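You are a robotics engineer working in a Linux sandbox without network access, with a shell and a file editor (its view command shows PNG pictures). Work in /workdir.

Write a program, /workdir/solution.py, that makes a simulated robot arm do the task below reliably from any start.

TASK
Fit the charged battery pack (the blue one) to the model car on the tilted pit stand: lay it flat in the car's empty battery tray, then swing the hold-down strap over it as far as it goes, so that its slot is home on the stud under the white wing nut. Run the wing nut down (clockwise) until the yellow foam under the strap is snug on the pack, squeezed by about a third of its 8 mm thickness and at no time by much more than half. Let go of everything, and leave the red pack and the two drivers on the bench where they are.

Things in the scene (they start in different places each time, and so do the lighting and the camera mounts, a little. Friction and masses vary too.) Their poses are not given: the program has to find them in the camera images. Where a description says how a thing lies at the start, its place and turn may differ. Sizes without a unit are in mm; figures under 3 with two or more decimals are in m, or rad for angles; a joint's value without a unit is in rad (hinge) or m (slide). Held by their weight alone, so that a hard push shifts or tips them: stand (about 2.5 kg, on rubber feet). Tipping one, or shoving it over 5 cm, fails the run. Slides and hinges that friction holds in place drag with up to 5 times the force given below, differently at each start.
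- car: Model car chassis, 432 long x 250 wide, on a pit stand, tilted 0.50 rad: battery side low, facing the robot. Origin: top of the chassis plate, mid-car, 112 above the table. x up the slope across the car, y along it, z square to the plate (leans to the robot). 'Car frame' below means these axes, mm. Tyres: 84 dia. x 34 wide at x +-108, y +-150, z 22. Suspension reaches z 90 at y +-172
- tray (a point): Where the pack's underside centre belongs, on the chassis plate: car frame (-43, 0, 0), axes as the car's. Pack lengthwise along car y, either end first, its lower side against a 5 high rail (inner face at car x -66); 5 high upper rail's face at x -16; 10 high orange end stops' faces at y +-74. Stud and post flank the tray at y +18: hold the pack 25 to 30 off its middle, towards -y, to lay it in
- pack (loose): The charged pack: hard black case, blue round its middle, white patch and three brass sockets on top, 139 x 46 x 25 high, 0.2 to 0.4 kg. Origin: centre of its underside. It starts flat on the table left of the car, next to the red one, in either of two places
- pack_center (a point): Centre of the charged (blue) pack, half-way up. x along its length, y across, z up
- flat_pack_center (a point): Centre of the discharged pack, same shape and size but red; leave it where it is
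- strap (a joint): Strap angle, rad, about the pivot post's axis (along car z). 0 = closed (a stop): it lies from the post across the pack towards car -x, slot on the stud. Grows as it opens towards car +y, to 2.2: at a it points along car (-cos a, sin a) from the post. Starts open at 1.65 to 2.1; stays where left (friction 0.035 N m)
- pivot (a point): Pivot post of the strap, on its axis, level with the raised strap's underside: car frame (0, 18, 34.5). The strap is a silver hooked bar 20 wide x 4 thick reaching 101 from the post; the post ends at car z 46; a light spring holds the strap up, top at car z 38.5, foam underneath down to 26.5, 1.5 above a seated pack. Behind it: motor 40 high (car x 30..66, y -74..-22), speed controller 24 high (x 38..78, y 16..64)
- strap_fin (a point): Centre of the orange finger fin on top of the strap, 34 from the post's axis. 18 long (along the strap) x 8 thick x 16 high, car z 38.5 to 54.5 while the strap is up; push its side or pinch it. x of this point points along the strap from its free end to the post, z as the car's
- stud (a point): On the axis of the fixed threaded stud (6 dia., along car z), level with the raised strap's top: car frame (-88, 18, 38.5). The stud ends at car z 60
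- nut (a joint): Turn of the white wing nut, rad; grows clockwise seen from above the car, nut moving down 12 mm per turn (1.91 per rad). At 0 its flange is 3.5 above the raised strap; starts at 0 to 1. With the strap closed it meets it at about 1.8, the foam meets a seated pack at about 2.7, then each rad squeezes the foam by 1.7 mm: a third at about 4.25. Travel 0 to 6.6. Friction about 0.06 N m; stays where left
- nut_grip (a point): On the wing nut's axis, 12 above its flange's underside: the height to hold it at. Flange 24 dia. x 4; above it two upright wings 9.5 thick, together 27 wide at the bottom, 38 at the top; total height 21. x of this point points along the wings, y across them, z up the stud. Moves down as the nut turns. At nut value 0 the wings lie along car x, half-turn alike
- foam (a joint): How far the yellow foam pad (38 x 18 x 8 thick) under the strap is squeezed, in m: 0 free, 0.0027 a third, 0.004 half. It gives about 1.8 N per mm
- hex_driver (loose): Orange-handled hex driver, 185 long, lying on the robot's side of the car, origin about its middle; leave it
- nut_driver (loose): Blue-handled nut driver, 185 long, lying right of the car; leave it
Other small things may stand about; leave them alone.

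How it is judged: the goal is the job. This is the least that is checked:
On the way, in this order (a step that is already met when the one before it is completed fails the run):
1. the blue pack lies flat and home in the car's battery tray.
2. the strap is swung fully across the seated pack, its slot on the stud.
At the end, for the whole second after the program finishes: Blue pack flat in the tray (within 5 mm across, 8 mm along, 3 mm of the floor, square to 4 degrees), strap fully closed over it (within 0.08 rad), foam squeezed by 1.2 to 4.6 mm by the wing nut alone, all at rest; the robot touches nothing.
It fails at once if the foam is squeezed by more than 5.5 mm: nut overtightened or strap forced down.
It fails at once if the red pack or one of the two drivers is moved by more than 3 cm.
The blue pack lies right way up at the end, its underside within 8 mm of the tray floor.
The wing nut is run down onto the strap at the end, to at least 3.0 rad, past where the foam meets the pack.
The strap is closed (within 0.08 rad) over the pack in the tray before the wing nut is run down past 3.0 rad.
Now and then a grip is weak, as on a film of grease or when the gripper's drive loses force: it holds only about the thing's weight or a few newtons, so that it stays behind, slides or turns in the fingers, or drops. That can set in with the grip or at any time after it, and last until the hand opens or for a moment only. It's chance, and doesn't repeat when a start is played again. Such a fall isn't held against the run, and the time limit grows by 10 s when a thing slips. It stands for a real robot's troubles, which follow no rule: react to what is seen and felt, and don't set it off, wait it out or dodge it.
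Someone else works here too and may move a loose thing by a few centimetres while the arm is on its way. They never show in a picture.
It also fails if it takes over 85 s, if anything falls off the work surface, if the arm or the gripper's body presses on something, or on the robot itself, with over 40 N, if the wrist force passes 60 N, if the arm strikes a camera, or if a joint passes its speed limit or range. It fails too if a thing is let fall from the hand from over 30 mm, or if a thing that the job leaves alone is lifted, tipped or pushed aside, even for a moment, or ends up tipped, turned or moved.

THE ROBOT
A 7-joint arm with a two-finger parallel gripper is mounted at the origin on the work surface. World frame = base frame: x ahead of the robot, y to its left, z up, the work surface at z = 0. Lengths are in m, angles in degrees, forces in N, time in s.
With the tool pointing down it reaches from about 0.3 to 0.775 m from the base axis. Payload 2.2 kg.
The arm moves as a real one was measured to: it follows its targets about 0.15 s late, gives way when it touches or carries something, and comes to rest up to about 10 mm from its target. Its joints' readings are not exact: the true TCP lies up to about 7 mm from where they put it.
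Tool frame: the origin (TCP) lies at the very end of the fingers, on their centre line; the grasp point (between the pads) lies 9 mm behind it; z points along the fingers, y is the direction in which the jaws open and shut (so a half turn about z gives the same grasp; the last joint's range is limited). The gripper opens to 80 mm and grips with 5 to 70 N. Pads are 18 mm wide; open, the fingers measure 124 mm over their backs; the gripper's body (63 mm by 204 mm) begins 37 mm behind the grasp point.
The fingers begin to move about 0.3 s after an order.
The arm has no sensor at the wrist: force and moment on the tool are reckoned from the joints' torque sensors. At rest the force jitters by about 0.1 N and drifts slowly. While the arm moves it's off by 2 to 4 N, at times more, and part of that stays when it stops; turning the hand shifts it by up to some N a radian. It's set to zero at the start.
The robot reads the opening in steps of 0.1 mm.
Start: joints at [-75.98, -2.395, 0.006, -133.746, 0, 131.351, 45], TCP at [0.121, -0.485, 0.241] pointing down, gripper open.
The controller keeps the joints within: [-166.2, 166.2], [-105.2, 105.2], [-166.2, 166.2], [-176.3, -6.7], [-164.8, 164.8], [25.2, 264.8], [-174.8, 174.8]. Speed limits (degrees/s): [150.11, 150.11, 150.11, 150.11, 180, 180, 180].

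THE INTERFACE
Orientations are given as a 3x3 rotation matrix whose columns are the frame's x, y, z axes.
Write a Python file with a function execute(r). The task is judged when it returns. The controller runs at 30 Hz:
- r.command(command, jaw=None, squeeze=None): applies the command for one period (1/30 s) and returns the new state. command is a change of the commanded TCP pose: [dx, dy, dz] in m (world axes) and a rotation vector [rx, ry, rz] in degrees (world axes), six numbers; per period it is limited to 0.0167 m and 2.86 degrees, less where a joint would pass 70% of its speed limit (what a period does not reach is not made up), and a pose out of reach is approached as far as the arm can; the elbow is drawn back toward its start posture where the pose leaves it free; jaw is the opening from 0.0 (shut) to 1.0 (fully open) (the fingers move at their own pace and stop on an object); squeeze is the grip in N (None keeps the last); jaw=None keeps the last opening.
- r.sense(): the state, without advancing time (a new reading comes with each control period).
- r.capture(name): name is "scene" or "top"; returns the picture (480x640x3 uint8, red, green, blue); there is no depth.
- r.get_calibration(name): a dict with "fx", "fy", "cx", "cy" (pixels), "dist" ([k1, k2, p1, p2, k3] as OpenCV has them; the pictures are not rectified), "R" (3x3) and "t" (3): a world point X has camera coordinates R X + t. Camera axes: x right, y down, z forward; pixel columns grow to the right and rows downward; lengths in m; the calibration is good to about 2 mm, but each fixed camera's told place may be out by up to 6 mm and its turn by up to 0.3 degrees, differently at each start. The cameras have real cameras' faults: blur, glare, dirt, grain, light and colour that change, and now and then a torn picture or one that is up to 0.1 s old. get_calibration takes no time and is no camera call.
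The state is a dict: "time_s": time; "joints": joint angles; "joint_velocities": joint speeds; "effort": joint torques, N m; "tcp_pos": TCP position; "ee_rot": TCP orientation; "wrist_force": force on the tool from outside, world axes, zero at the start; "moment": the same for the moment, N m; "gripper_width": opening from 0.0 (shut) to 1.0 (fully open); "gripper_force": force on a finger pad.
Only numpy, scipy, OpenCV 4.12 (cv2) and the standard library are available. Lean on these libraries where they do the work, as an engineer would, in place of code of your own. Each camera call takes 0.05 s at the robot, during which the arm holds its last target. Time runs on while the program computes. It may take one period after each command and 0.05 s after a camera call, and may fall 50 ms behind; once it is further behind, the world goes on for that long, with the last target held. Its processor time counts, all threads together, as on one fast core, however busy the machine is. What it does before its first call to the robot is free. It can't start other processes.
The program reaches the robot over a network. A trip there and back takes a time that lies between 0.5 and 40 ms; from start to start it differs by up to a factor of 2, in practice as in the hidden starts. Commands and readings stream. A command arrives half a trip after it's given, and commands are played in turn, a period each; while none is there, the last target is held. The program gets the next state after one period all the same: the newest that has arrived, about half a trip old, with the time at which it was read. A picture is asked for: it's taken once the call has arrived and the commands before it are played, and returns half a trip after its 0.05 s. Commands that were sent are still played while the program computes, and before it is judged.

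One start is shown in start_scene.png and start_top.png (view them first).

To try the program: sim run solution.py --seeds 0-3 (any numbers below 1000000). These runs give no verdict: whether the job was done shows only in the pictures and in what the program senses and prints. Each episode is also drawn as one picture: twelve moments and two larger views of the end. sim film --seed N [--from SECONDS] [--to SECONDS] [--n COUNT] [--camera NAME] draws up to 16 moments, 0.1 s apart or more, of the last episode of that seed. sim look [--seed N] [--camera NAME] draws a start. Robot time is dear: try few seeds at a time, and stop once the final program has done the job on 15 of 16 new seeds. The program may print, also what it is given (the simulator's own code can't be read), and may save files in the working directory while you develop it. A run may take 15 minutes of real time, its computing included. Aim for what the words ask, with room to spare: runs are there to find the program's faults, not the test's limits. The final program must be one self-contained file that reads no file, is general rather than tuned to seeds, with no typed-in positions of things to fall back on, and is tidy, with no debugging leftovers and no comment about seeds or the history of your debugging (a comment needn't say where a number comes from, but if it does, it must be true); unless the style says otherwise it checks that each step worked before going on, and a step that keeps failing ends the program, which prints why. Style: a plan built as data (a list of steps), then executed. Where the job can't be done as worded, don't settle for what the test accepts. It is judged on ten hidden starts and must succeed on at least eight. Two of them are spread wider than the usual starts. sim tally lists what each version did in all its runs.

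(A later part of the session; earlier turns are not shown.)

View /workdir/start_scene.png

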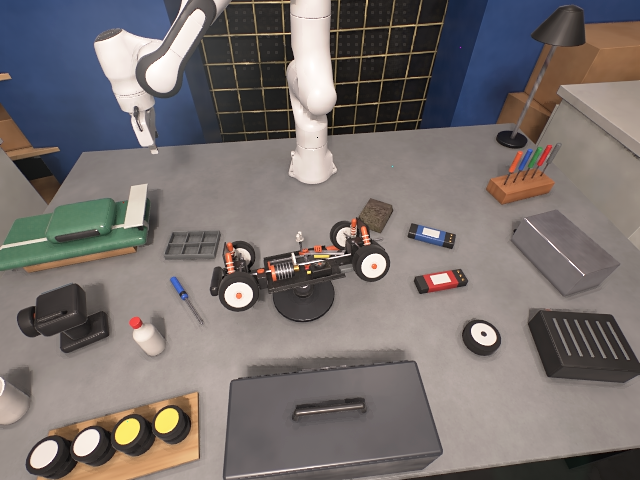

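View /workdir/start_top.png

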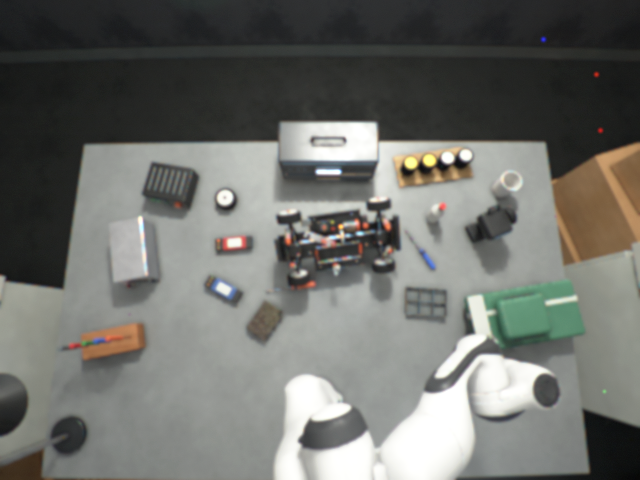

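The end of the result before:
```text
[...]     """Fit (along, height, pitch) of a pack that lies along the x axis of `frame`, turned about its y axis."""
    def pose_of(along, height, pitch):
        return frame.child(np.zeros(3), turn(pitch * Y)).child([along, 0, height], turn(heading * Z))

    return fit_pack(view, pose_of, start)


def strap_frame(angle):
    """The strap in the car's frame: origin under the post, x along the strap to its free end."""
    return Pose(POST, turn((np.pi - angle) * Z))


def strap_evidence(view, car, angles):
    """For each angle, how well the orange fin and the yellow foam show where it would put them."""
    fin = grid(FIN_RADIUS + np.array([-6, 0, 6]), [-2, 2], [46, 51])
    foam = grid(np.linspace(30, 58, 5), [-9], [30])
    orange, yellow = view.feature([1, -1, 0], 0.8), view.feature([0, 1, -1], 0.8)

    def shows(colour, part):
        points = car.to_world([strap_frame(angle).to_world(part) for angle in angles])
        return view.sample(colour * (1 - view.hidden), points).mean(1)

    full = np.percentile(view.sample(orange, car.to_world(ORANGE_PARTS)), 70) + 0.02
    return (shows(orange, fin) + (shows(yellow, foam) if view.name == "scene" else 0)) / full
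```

```bash
cd /workdir; sed -n 280,415p src/c_job.py; cat re.py_; cat tail.py; cat sh.py; sim tally | tail -30
```

```text
        for leg in range(4):
            self.grasp = grasp = self.best_grasp(self.pack)
            self.say('grasp', grasp.facing, grasp.opening, grasp.clearance, grasp.hold, (grasp.entry - grasp.tool.pos).round())
            push = grasp.clearance < LEAST_CLEARANCE and self.best_push()
            if push and leg == 0:
                self.travel(Pose(push[1], push[0].rot))
            elif push:
                self.push_pack_clear(*push)
                self.pack = self.pack.shifted(push[2])
                self.travel(self.best_grasp(self.pack).tool)
            elif grasp.clearance > 0:
                self.arm.set_jaws(grasp.opening)
                self.go_to_entry(Pose(grasp.entry, grasp.tool.rot))
                if leg > 0:
                    self.hold = grasp.hold
                    return
            self.look_again_for_pack()
        raise StepFailed("the pack lies too close to the car for the hand")

    def descend(self, tool):
        """Go down to `tool` along the fingers, feeling for anything in the way."""
        arm = self.arm
        resists = arm.resists(tool.rot[:, 2], 10)
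        for above, speed, within, patience in ((32, 170, 2.5, 1.5), (0, 50, 1.5, 0.6)):
            if arm.move(tool.child(-above * Z), speed, lambda: resists() or arm.touching()):
                raise StepFailed("the hand met something on its way down to the pack")
            arm.settle(within, patience)

    def close_on_pack(self, grasp):
        arm = self.arm
        self.descend(grasp)
        arm.work_jaws(0, 70)
        self.say('gripped', arm.opening, arm.pad_force, grasp.to_local(arm.pose.pos))
        if self.pack_gone():
            raise StepFailed("the jaws did not close on the pack")

    def grip_pack(self):
        """Grip the pack. If it locks askew between the pads, which widens the grip, turn the hand to suit."""
        arm = self.arm
        self.close_on_pack(self.grasp.tool)
        first, width = arm.goal, arm.opening
        skew = (width - SQUARE_GRIP) / (2 * TIP_HALF_WIDTH)
        for twist in (skew, -skew, 0) if skew > 0.022 else ():
            arm.set_jaws(54)
            arm.wait(0.35)
            arm.move(first.child(np.zeros(3), turn(twist * Z)))
            arm.work_jaws(0, 70)
            self.say('regrip', twist, arm.opening)
            if arm.opening < width - 0.15:
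                break

    def pack_gone(self):
        return self.arm.jaw > 0 or abs(self.arm.opening - 2 * PACK_HALF_WIDTH) > 4

    def pads(self, tool):
        """The frame between the pads: x to the pack's long end, z up the fingers."""
        return tool.child(-PAD_CENTRE * Z, pointing_down(np.arccos(self.grasp.facing)))

    def see_hold(self):
        """Update how the pack lies in the fingers, if the scene camera can tell."""
        view, known = self.look_at_car(), self.grasp.hold
        pads = self.seen_car["scene"].child(*self.pads(self.arm.pose).within(self.car))

        def best_fit(droops):
            options = []
            for heading, droop in product((0, np.pi), droops):
                fit = pitched_pack_fit(view, pads, heading, [known.along, known.height, droop])
                seen = fit.visible > 0.25 and fit.blueness > 0.03
                surprise = 0.06 * (heading != known.heading) + 0.006 * np.clip(abs(fit.values[0] - known.along) - 2, 0, 8)
                options.append((seen * (fit.match - surprise), Hold(*fit.values, heading)))
            self.say('hold', *[[m, *h] for m, h in sorted(options)[-2:]], self.arm.opening, self.arm.pad_force)
            return max(options)

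        match, hold = best_fit([0.0])
        if match < 0.7 or abs(hold.droop) > 0.15:
            hanging_match, hanging = best_fit([0.3, 0.6, 0.9, 1.25])
            if hanging_match > match + 0.05:
                match, hold = hanging_match, hanging
        self.hold = hold if match > 0.45 else known

    def lift_pack(self):
        """Lift the pack the way the hand came in, first drawing it out from under the car if need be."""
        arm, grasp = self.arm, self.grasp
        car = KDTree(self.car.to_world(np.vstack(CAR_SOLIDS))[:, :2])
        red = KDTree(self.red_pack.to_world(PACK_FOOTPRINT)[:, :2])
        pack = self.pack.to_world(PACK_FOOTPRINT)[::2, :2]

        def crowding(shift):
            to_car = car.query(pack + shift[:2], distance_upper_bound=20)[0].min()
            to_red = red.query(pack + shift[:2], distance_upper_bound=25)[0].min()
            return max(20 - to_car, 0) + shift.any() * max(25 - to_red, 0) + 0.1 * np.linalg.norm(shift)

        shift = np.zeros(3)
        if crowding(shift):
            shift = min(grid(np.arange(-60, 61, 12), np.arange(-60, 61, 12), [0]), key=crowding)
            self.say('draw out', shift)
        way = [(arm.goal.pos + shift + 7 * Z, 70)] if shift.any() else []
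        if np.linalg.norm((grasp.entry - grasp.tool.pos)[:2]) > 10:
            way += [(grasp.tool.to_world(-36 * Z) + shift, 100), (grasp.entry + shift, 200)]
        way.append((np.r_[(grasp.entry + shift)[:2], TRAVEL_HEIGHT - 10 + self.sag()], 220))
        self.grasp = grasp._replace(entry=grasp.entry + shift)
        if any(arm.move(Pose(place, arm.goal.rot), speed, self.pack_gone) for place, speed in way):
            raise StepFailed("the pack slipped out of the fingers")
        arm.wait(0.25)

    def check_pack_level(self):
        self.see_hold()
        if self.hold.droop > 0.4:
            raise StepFailed("the pack has turned in the fingers")

    def over_tray(self):
        place = [-41, -self.grasp.hold.along, WORK_HEIGHT + max(8, 0.7 * self.sag())]
        return self.car.child(place, pointing_down(self.grasp.facing * np.pi / 2))

    def carry_pack(self):
        arm, calm = self.arm, self.arm.force
        if self.lean_in(self.over_tray(), lambda: self.pack_gone() or np.linalg.norm(arm.force - calm) > 14):
            raise StepFailed("the pack slipped, or met something, on its way to the car")
        arm.settle(1.5, 0.6)

    def check_hold(self):
        self.see_hold()
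        along, height, droop, _ = self.hold
        if not (21 < along < 61 and -28 < height < -11 and -0.15 < droop < 0.75):
            raise StepFailed("the pack does not lie well in the fingers")

    # ---- laying it in

    def lower_pack(self, x, y):
        """Lower the pack at (x, y) until it rests. The underside's height then, and how early it first touched.

        A drooping end lands first; the hand swings down round it, and the pack levels itself between the pads.
        """
        arm, car, hand = self.arm, self.car, self.over_tray()
        along, height, droop, _ = self.hold
        if abs(height - self.grasp.hold.height) < 4:
from pl import *
np.set_printoptions(precision=1,suppress=True,linewidth=200)
d,car,_,_=getrun(sys.argv[1]);t=np.array([l[2]['time_s'] for l in d['log']])
for k in eval(sys.argv[2]):
    s=d['log'][abs(t-k).argmin()][2];F=s['wrist_force'];print(k,car.to_local(s['tcp_pos']*1e3),np.degrees(turn_between(car.rot@pointing_down(np.pi/2),s['ee_rot'])@car.rot),F@car.rot,(s['moment']*1e3-np.cross(210*s['ee_rot'][:,2],F))@car.rot)
from pl import *
np.set_printoptions(precision=1,suppress=True,linewidth=200)
d,car,_,_=getrun(sys.argv[1]);C=(d['s0']['tcp_pos']+np.cumsum([l[0][:3] for l in d['log']],0))*1e3
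if len(sys.argv)<6: car=Pose(np.zeros(3),np.eye(3))
for i,((c,j,s),k) in enumerate(zip(d['log'],C)):
  if float(sys.argv[2])<s['time_s']<float(sys.argv[3]) and (i%int(sys.argv[4])==0 or i==len(C)-1):print('%.2f'%s['time_s'],car.to_local(k),car.to_local(s['tcp_pos']*1e3),s['wrist_force']@car.rot,round(s['gripper_force'],1),round(s['gripper_width']*80,1),s['joints'].round().astype(int))
from pl import *
from util import proj,save
rows=[]
for s in sys.argv[1].split(','):
    d,car,_,_=getrun(s);T=[]
    for n,st,im in d['pics'][2::3]:
        if st['time_s']<float(sys.argv[2]) or (len(sys.argv)>3 and n!=sys.argv[3]):continue
        c=car.to_world([-30,0,50])*1e-3 if np.linalg.norm(st['tcp_pos'][:2]*1e3-car.pos[:2])<230 or st['tcp_pos'][2]>.15 else st['tcp_pos']*[1,1,.5]
        o=cv2.resize(cv2.getRectSubPix(im,(110,84),tuple(proj(d['cal'][n],c))),None,fx=4,fy=4,interpolation=cv2.INTER_CUBIC);cv2.putText(o,'%s %.1f'%(s,st['time_s']),(5,20),0,.6,(0,255,0),2);rows.append(o)
rows+=[rows[0]*0]*(-len(rows)%4)
save('pics/a.png',np.vstack([np.hstack(rows[i:i+4]) for i in range(0,len(rows),4)]))
versions 1-5: 15 runs
version 6, dev.py: 1 runs, on seeds 3; peak wrist force 14 N, highest fall 0 mm, largest shift of a thing to be left alone 0 mm
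version 7, dev.py: 1 runs, on seeds 3; peak wrist force 0 N, highest fall 0 mm, largest shift of a thing to be left alone 0 mm
version 8, dev.py: 1 runs, on seeds 3; peak wrist force 8 N, highest fall 0 mm, largest shift of a thing to be left alone 0 mm
version 9, dev.py: 1 runs, on seeds 3; peak wrist force 14 N, highest fall 0 mm, largest shift of a thing to be left alone 0 mm
version 10, dev.py: 1 runs, on seeds 3; peak wrist force 13 N, highest fall 1 mm, largest shift of a thing to be left alone 0 mm
version 11, dev.py: 3 runs, on seeds 0-2; peak wrist force 14 N, highest fall 0 mm, largest shift of a thing to be left alone 0 mm
version 12, dev.py: 5 runs, on seeds 0,8-11; peak wrist force 34 N, highest fall 0 mm, largest shift of a thing to be left alone 0 mm
version 13, dev.py: 5 runs, on seeds 4-7,11; peak wrist force 15 N, highest fall 0 mm, largest shift of a thing to be left alone 0 mm
version 14, dev.py: 8 runs, on seeds 11-18; peak wrist force 14 N, highest fall 0 mm, largest shift of a thing to be left alone 0 mm
version 15, grab.py: 40 runs, on seeds 100-139; peak wrist force 0 N, highest fall 0 mm, largest shift of a thing to be left alone 0 mm
version 16, dev.py: 4 runs, on seeds 16,100,102,108; peak wrist force 54 N, highest fall 1 mm, largest shift of a thing to be left alone 5 mm
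version 17, dev.py: 3 runs, on seeds 102,108,127; peak wrist force 16 N, highest fall 0 mm, largest shift of a thing to be left alone 9 mm
The program as it stands hasn't run.
```

```bash
cd /workdir; cat out.txt | grep -vE "touch|swung|drawn| 0.0 strap|closed 0" | cut -c1-220; cat pl.py
```

```text
seed 102: stopped at 85.00 s: out of time (85.0 s, 1.72 s of it while the program computed)
  peaks (forces smoothed over 0.04 s; joint_speed as a share of its limit): {'wrist_N': 10.5, 'joint_speed': 0.69}; upsets: ['pack was moved 26 mm at 18.3 s']
  printed:
    0.0 car [534.12, 12.18, -0.1] [10.0, 5.5, 0.0]
    0.0 pack ['scene', 'top'] [[618.36, 304.59, -3.17, 0.9, 1.0, 0.36], [619.1, 303.71, -3.15, 0.83, 1.0, 0.17]]
    13.7 offset [3.5, 0.37, 1.02] [-6.0, 17.0, 3.0, -155.0, 7.0, 200.0, -49.0]
    14.1 grasp 1.0 78.0 11.83 [39.0, -18.0, 0.0, 0.0] [5.0, 50.0, 150.0]
    18.9 pack ['scene'] [[596.18, 312.64, 3.11, 0.88, 0.99, 0.33]]
    18.9 grasp 1.0 78.0 -1.77 [48.0, -18.0, 0.0, 0.0] [0.0, 0.0, 150.0]
    18.9 push 40.0 -1.0 0.3 24.51
    30.7 pack ['scene', 'top'] [[598.7, 357.64, 3.08, 0.89, 1.0, 0.37], [598.48, 354.86, 3.12, 0.86, 0.61, 0.15]]
    30.7 grasp 1.0 78.0 25.78 [30.0, -18.0, 0.0, 3.14] [0.0, 0.0, 150.0]
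    35.6 gripped 45.32 69.71 [1.12, -0.41, -1.16]
    37.2 hold [0.7, 43.42, -11.83, 0.07, 0.0] [0.86, 33.31, -12.18, 0.06, 3.14] 45.32 69.66
    41.4 hold [0.67, 43.63, -17.25, 0.01, 0.0] [0.81, 35.59, -17.28, 0.02, 3.14] 45.32 69.64
    45.1 landed -40.0 0.0 4.02 5.38 1.64 [-40.35, -35.79, 13.54] [-3.0, 15.0, 6.0, -154.0, 18.0, 197.0, -55.0]
    48.0 landed -43.5 0.0 4.9 5.17 0.0 [-45.23, -35.6, 14.48] [3.0, 14.0, -1.0, -155.0, 11.0, 197.0, -48.0]
    50.6 landed -36.5 0.0 4.67 5.48 0.0 [-38.02, -34.48, 14.27] [5.0, 14.0, -4.0, -154.0, 9.0, 196.0, -47.0]
    53.9 landed -43.5 0.0 4.89 5.41 0.0 [-43.3, -36.21, 14.63] [7.0, 14.0, -6.0, -155.0, 7.0, 198.0, -45.0]
    'lay the pack in the tray' failed: the pack keeps coming to rest above the tray's floor
    63.4 pack ['scene'] [[598.0, 358.36, 3.01, 0.92, 1.0, 0.36]]
    63.4 grasp 1.0 78.0 29.43 [30.0, -18.0, 0.0, 3.14] [0.0, 0.0, 150.0]
    64.1 pack ['scene'] [[598.02, 358.37, 3.01, 0.92, 1.0, 0.36]]
    64.1 grasp 1.0 78.0 29.44 [30.0, -18.0, 0.0, 3.14] [0.0, 0.0, 150.0]
    68.2 gripped 45.32 69.8 [0.62, -0.31, -1.71]
    69.8 hold [0.71, 45.24, -12.07, 0.03, 0.0] [0.86, 35.24, -12.61, 0.02, 3.14] 45.32 69.8
    74.2 hold [0.71, 47.31, -17.68, 0.0, 0.0] [0.81, 39.2, -17.87, 0.0, 3.14] 45.32 69.78
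    77.8 landed -40.0 0.0 9.82 10.7 0.16 [-40.36, -39.3, 19.76] [-3.0, 13.0, 5.0, -154.0, 18.0, 197.0, -55.0]
    81.5 landed -40.0 4.0 2.64 4.4 0.16 [-41.49, -34.28, 12.51] [4.0, 15.0, -3.0, -154.0, 10.0, 197.0, -48.0]
    83.4 squared [-0.4, -35.07, 12.89] 1.53
    key 267583
1 run
import sys,pickle
exec(open('src/a_vision.py').read())
def plot(t,rows,fn='pics/p.png',W=1700,H=170):
    im=np.full((H*len(rows)+20,W,3),255,np.uint8); X_=60+(t-t[0])/(t[-1]-t[0])*(W-70)
    for k in np.arange(np.ceil(t[0]),t[-1],1 if t[-1]-t[0]<40 else 2):
        x=int(np.interp(k,t,X_));cv2.line(im,(x,0),(x,len(im)-15),(225,)*3);cv2.putText(im,'%d'%k,(x-5,len(im)-3),0,.4,(0,0,0))
    for i,(n,v) in enumerate(rows):
        v=np.array(v).reshape(len(t),-1);lo,hi=v.min(),v.max()+1e-9
        for f in np.linspace(0,1,5):
            y=int(i*H+H-8-f*(H-20));cv2.line(im,(60,y),(W,y),(225,)*3);cv2.putText(im,'%.2f'%(lo+f*(hi-lo)),(0,y+3),0,.4,(0,0,0))
        for c,col in zip(v.T,[(0,0,220),(0,150,0),(220,0,0),(0,0,0),(200,0,200),(0,160,200),(150,150,0)]): cv2.polylines(im,[np.c_[X_,i*H+H-8-(c-lo)/(hi-lo)*(H-20)].astype(np.int32)],False,col,1,cv2.LINE_AA)
        cv2.putText(im,n,(70,i*H+22),0,.5,(0,0,0))
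    cv2.imwrite(fn,im)
def getrun(s):
    d=pickle.load(open(f'data/r{s}.pkl','rb'))
    V=[View(n,d['cal'][n],[p[2] for p in d['pics'] if p[0]==n][:3]) for n in CAMERAS]
    a=car_from_wheels(V[0]);b=car_from_orange_parts(V[1],a);return d,car_pose(*(a+b)/2),a,b
if __name__=='__main__':
    d,car,_,_=getrun(sys.argv[1]);L=d['log'];g=lambda k:np.array([l[2][k] for l in L]);t=g('time_s');m=(t>float(sys.argv[2]))&(t<float(sys.argv[3]))
    C=np.array([l[0] for l in L]);c=car.to_local((d['s0']['tcp_pos']+C[:,:3].cumsum(0))*1e3);p=car.to_local(g('tcp_pos')*1e3)
    R=d['s0']['ee_rot'];E=[]
    for k,l in zip(C,L): R=turn(np.radians(k[3:]))@R;E.append(np.degrees(turn_between(R,l[2]['ee_rot'])@car.rot))
    rows=[('xyz'[i]+' cmd,meas',np.c_[c[:,i],p[:,i]]) for i in range(3)]+[('meas-cmd',p-c),('roterr',np.array(E)),('F car',g('wrist_force')@car.rot),('M tool',np.einsum('ni,nij->nj',g('moment'),g('ee_rot'))),('grip w,f',np.c_[g('gripper_width')*80,g('gripper_force')])]
    plot(t[m],[(n,v[m]) for n,v in rows])
```

```bash
cd /workdir; ls -la data/r*.pkl | awk '{print $6,$7,$8,$9}'; cat hs.py; cat model.py | head -40
```

```text
Jan 6 07:19 data/r0.pkl
Jan 6 07:12 data/r1.pkl
Jan 6 07:21 data/r10.pkl
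Jan 6 07:51 data/r100.pkl
Jan 6 08:00 data/r102.pkl
Jan 6 07:56 data/r108.pkl
Jan 6 07:38 data/r11.pkl
Jan 6 07:38 data/r12.pkl
Jan 6 07:58 data/r127.pkl
Jan 6 07:38 data/r13.pkl
Jan 6 07:39 data/r14.pkl
Jan 6 07:39 data/r15.pkl
Jan 6 07:52 data/r16.pkl
Jan 6 07:39 data/r17.pkl
Jan 6 07:40 data/r18.pkl
Jan 6 07:12 data/r2.pkl
Jan 6 07:07 data/r3.pkl
Jan 6 07:27 data/r4.pkl
Jan 6 07:27 data/r5.pkl
Jan 6 07:27 data/r6.pkl
Jan 6 07:27 data/r7.pkl
Jan 6 07:21 data/r8.pkl
Jan 6 07:21 data/r9.pkl
Jan 6 06:22 data/r9003.pkl
Jan 6 06:35 data/r9004.pkl
from off import *
from util import save
T=[]
for s in map(int,sys.argv[1].split(',')):
    V=views(s);v=[v for v in V if v.name=='scene' and 42<v.arm.opening<49 and v.arm.pad_force>3 and v.arm.pose.rot[2,2]>-.95][0]
    T.append(cv2.resize(cv2.getRectSubPix(v.image*170,(84,50),tuple(v.project(v.arm.pose.pos+[0,30,0]))),None,fx=5,fy=5,interpolation=cv2.INTER_CUBIC))
save('pics/a.png',np.vstack([np.hstack(T[i:i+4]) for i in range(0,len(T),4)]))
from id import *
mass=[4.97,.65,3.23,3.59,1.23,1.67,1.5];com=np.array([[0,0,-48],[-3,-29,3],[27,39,-66],[-53,104,27],[-12,41,-38],[60,-14,-10],[5,-2,100.]])
def Mq(L):
    M=np.diag([.08]*4+[.05]*3);A=np.array([l.rot[:,2] for l in L]);O=np.array([l.pos for l in L])
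    for i in range(7):
        k=(np.arange(7)<=i)[:,None];Jv=np.cross(A,L[i].to_world(com[i])-O)*1e-3*k;Jw=A*k
        M+=mass[i]*Jv@Jv.T+[.02,.02,.03,.025,.025,.004,.006][i]*Jw@Jw.T
    return M
Q0=np.radians([-75.98,-2.395,0.006,-133.746,0,131.351,45]);VM=np.radians([150]*4+[180]*3)*.7/30
LO=np.radians([-166,-105,-166,-176,-165,25,-175]);HI=np.radians([166,105,166,-7,165,265,175])
def ik(q,c,k=.017,lam=.02,it=3,W=np.array([0,1,1,1,1,1,0])):
    T,J,_=fk(q);G=Pose(T.pos+c[:3]*1e3,turn(np.radians(c[3:]))@T.rot);n=q.copy()
    for i in range(it):
        if i:T,J,_=fk(n)
        n=n+J.T@np.linalg.solve(J@J.T+lam**2*np.eye(6),np.r_[(G.pos-T.pos)*1e-3,turn_between(T.rot,G.rot)])
        if i==0:n+=k*(np.eye(7)-np.linalg.pinv(J)@J)@((Q0-q)*W)
    d=np.clip(n,LO,HI)-q;return q+d/max(1,(abs(d)/VM).max())
class Fake:
    def __init__(s,q=Q0,fr=1,delay=2,**kw):
        s.q=q.copy();s.qd=q.copy();s.v=q*0;s.t=0;s.kw=kw;s.f=fr*np.array([1.,1.6,1.,.9,.7,.8,.3]);s.Q=deque([q.copy()]*delay,maxlen=delay);s.log=[]
    def sense(s):
        T=fk(s.q)[0];return dict(time_s=s.t,joints=np.degrees(s.q),joint_velocities=np.degrees(s.v),tcp_pos=T.pos*1e-3,ee_rot=T.rot,wrist_force=np.zeros(3),gripper_force=0,gripper_width=0)
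    def command(s,c,jaw=None,squeeze=None):
        s.qd=ik(s.qd,np.array(c),**s.kw);s.Q.append(s.qd);T,J,L=fk(s.q);M=Mq(L)
        K=J.T@np.diag([780]*3+[10]*3)@J+np.diag([40,30,50,25,35,25,10]);D=J.T@np.diag([42]*3+[2]*3)@J+np.diag([4,6,5,5,3,2,1]);h=1/180
        A=M+h*D
        for i in range(6):
            b=M@s.v+h*K@(s.Q[0]-s.q);v=s.v.copy()
            for _ in range(12):
                for j in range(7):
                    r=b[j]-A[j]@v+A[j,j]*v[j];v[j]=np.sign(r)*max(abs(r)-h*s.f[j],0)/A[j,j]
            s.v=v;s.q=s.q+h*v
        s.t+=1/30;st=s.sense();s.log.append(st);return st
if __name__=='__main__':
    t,q,v,E,Js,DX,g=data(9003);C=[l[0] for l in pickle.load(open('data/r9003.pkl','rb'))['log']]
    for W in (np.ones(7),np.eye(7)[2]):
      for k in(.01,.02,.03,.05,.1):
        x=Q0;o=[]
        for c in C:x=ik(x,c,k,.02,3,W);o.append(x)
        print(W,k,np.degrees(np.array(o)[:-5]-q[5:]).std(0).round(1))
```

```bash
cd /workdir; cat off.py; cat > t3.py <<'E'
from off import *
np.set_printoptions(precision=1,suppress=True,linewidth=200)
def noends(view,frame,heading,vals):
    pose=frame.child(np.zeros(3),turn(vals[2]*Y)).child([vals[0],0,vals[1]],turn(heading*Z))
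    h=view.hidden.copy()
    view.hide([pose.to_world(grid([s*66,s*90],[-30,30],[-8,33])) for s in(-1,1)])
    f=pitched_pack_fit(view,frame,heading,vals);view.hidden=h;return f
for s in [0,1,2,3,4,5,6,7,8,9,10,16,102,108,127]:
    V=views(s);car=car_pose(*car_from_wheels(V[0]));d=pickle.load(open(f'data/r{s}.pkl','rb'))
    held=[l[2] for l in d['log'] if 43<l[2]['gripper_width']*80<48 and l[2]['gripper_force']>20]
    rel=held[-1];print(s,'release tcp',car.to_local(rel['tcp_pos']*1e3))
    done=0
    for v in V:
        if v.name!='scene':continue
        t=v.arm.state['time_s']
        if 42<v.arm.opening<49 and v.arm.pad_force>3:
            o=[]
            for fc in(1,-1):
              fr=v.arm.pose.child(-8*Z,pointing_down(np.arccos(fc)))
              if fr.rot[1,0]<-.3 and v.arm.pose.rot[2,2]>-.95:continue
              for h in(0,np.pi):
                for a in (32,44): f=pitched_pack_fit(v,fr,h,[a,-18,0.03]);o.append((f.match,f,fr,h))
            _,f,fr,h=max(o,key=lambda k:k[0]);g=noends(v,fr,h,f.values)
            print('   %.1f'%t,'tray' if v.arm.pose.rot[2,2]>-.95 else 'lift',f.values*[1,1,100],round(f.match,2),g.values*[1,1,100],round(g.match,2),round(h))
        elif t>rel['time_s'] and not done:
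            done=1;fr=car.child([TRAY_X,0,0],turn(np.pi/2*Z));v.hide([car.to_world(k) for k in BEHIND_TRAY])
            f,h=max([(pitched_pack_fit(v,fr,h,[0,0,0]),h) for h in(0,np.pi)],key=lambda k:k[0].match);g=noends(v,fr,h,f.values);y=car.to_local(rel['tcp_pos']*1e3)[1]
            print('   seat y %.1f %.1f along %.1f %.1f'%(f.values[0],g.values[0],f.values[0]-y,g.values[0]-y),f.values[1:],round(f.match,2))
E
OMP_NUM_THREADS=1 python3 t3.py
```

```text
import sys,pickle,glob,time
exec(''.join(open(f).read() for f in sorted(glob.glob('src/[abc]_*.py'))))
np.set_printoptions(precision=2,suppress=True,linewidth=200)
class St:
    def __init__(s,st):s.st=st
    def sense(s):return s.st
def views(s):
    d=pickle.load(open(f'data/r{s}.pkl','rb'));V=[]
    for i in range(0,len(d['pics']),3):
        n,st,_=d['pics'][i+1];v=View(n,d['cal'][n],[p[2] for p in d['pics'][i:i+3]]);v.arm=Arm(St(st));v.hide(v.arm.solids());v.t=st['time_s'];V.append(v)
    return V
0 release tcp [-29.6 -29.5   9.1]
   27.1 lift [31.5 -8.6  1.1] 0.8 [33.4 -8.2  0.6] 0.86 0
   32.4 tray [ 33.8 -10.6   1.9] 0.77 [ 33.9 -10.7   1.8] 0.76 0
   seat y -0.4 -0.9 along 29.1 28.7 [ 0.8 -0. ] 0.39
1 release tcp [-39.9 -37.   13.4]
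   25.3 lift [-33.2 -17.9  -1. ] 0.94 [-32.5 -17.6  -0.5] 0.88 3
   30.3 tray [ 36.2 -22.2  -0.6] 0.84 [ 36.8 -22.3  -0.8] 0.83 0
   seat y -11.9 -12.0 along 25.1 25.0 [-2.3 -0. ] 0.76
2 release tcp [-36.8 -36.1   9.2]
   24.2 lift [18.9 -8.8 13.8] 0.88 [9.5 1.2 0. ] 0.94 3
   28.4 tray [ 34.5 -15.9   2.4] 0.87 [ 34.2 -15.9   2.5] 0.87 3
   seat y -0.2 -10.6 along 35.9 25.5 [-2.3  0. ] 0.35
3 release tcp [-37.  -31.3  11.4]
   29.2 tray [ 30.8 -17.3   5.7] 0.84 [ 31.3 -17.2   5.7] 0.86 0
   seat y -9.7 -9.3 along 21.7 22.1 [-1. -0.] 0.57
4 release tcp [-31.8 -30.2   9.5]
   22.7 lift [ 12.4 -40.   13.9] 0.87 [ 12.6 -40.1  16.3] 0.81 0
   26.6 tray [ 29.9 -12.2   0.3] 0.86 [ 29.2 -12.1   0.6] 0.88 0
   seat y -9.5 -9.6 along 20.7 20.6 [-0.3 -0. ] 0.6
5 release tcp [-35.5 -29.   13.5]
   23.4 lift [ 29.1 -16.4   2.7] 0.85 [ 29.2 -16.4   2.6] 0.86 3
   28.7 tray [ 29.9 -18.3   1.6] 0.87 [ 29.2 -18.3   1.7] 0.9 3
   seat y -3.9 -2.7 along 25.0 26.2 [-1.3  0. ] 0.48
6 release tcp [-38.2 -29.9  11.7]
   24.7 lift [ 31.  -18.2   6.6] 0.89 [ 25.3 -14.3  -4. ] 0.95 3
   29.1 tray [ 29.8 -17.5   3.4] 0.84 [ 28.2 -17.3   3.9] 0.85 3
   seat y -9.7 -9.8 along 20.2 20.2 [-1.8 -0. ] 0.49
7 release tcp [-34.9 -26.5  12.3]
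   23.9 lift [ 28.2 -13.7   9.1] 0.87 [ 28.5 -13.8   8.7] 0.89 0
   27.8 tray [ 29.5 -16.2   5.5] 0.88 [ 29.6 -16.4   5.3] 0.9 0
   seat y 0.8 2.7 along 27.3 29.2 [-0.2 -0. ] 0.48
8 release tcp [-42.1 -33.3  14.8]
   26.8 lift [ 36.3 -27.8  -2.8] 0.79 [ 36.3 -28.   -2.1] 0.85 0
   31.4 tray [ 33.  -23.2   1.6] 0.85 [ 33.6 -23.1   2. ] 0.84 0
   seat y -8.3 -8.8 along 25.0 24.5 [-1.6 -0.1] 0.57
9 release tcp [-32.5 -35.6  10.8]
   24.4 lift [35.3 -9.6 -1.7] 0.75 [36.8 -7.   1.2] 0.75 3
   28.4 tray [ 32.3 -14.4  -0.8] 0.91 [ 32.3 -14.4  -0.7] 0.91 3
   seat y -2.0 -1.5 along 33.7 34.2 [-1.8 -0. ] 0.62
10 release tcp [-37.1 -29.5  12.2]
   23.1 lift [ 33.4 -19.1   9.5] 0.81 [ 32.4 -19.3  20.7] 0.84 3
   26.9 tray [ 29.9 -19.2   1.5] 0.85 [ 29.5 -18.9   2. ] 0.86 0
   seat y -10.2 -9.7 along 19.3 19.8 [-2.1  0. ] 0.65
16 release tcp [-38.3 -36.9  13.7]
   24.4 lift [15.2 -5.7 -5.9] 0.79 [ 8.5 -2.4 -3.8] 0.74 0
   28.6 tray [ 37.8 -21.6   3.8] 0.75 [ 36.6 -21.2   4.5] 0.74 0
   seat y -9.0 -9.7 along 27.9 27.2 [-1.3 -0. ] 0.73
Traceback (most recent call last):
  File "/workdir/t3.py", line 9, in <module>
    V=views(s);car=car_pose(*car_from_wheels(V[0]));d=pickle.load(open(f'data/r{s}.pkl','rb'))
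  File "/workdir/off.py", line 10, in views
    n,st,_=d['pics'][i+1];v=View(n,d['cal'][n],[p[2] for p in d['pics'][i:i+3]]);v.arm=Arm(St(st));v.hide(v.arm.solids());v.t=st['time_s'];V.append(v)
           ~~~~~~~~~^^^^^
IndexError: list index out of range
```

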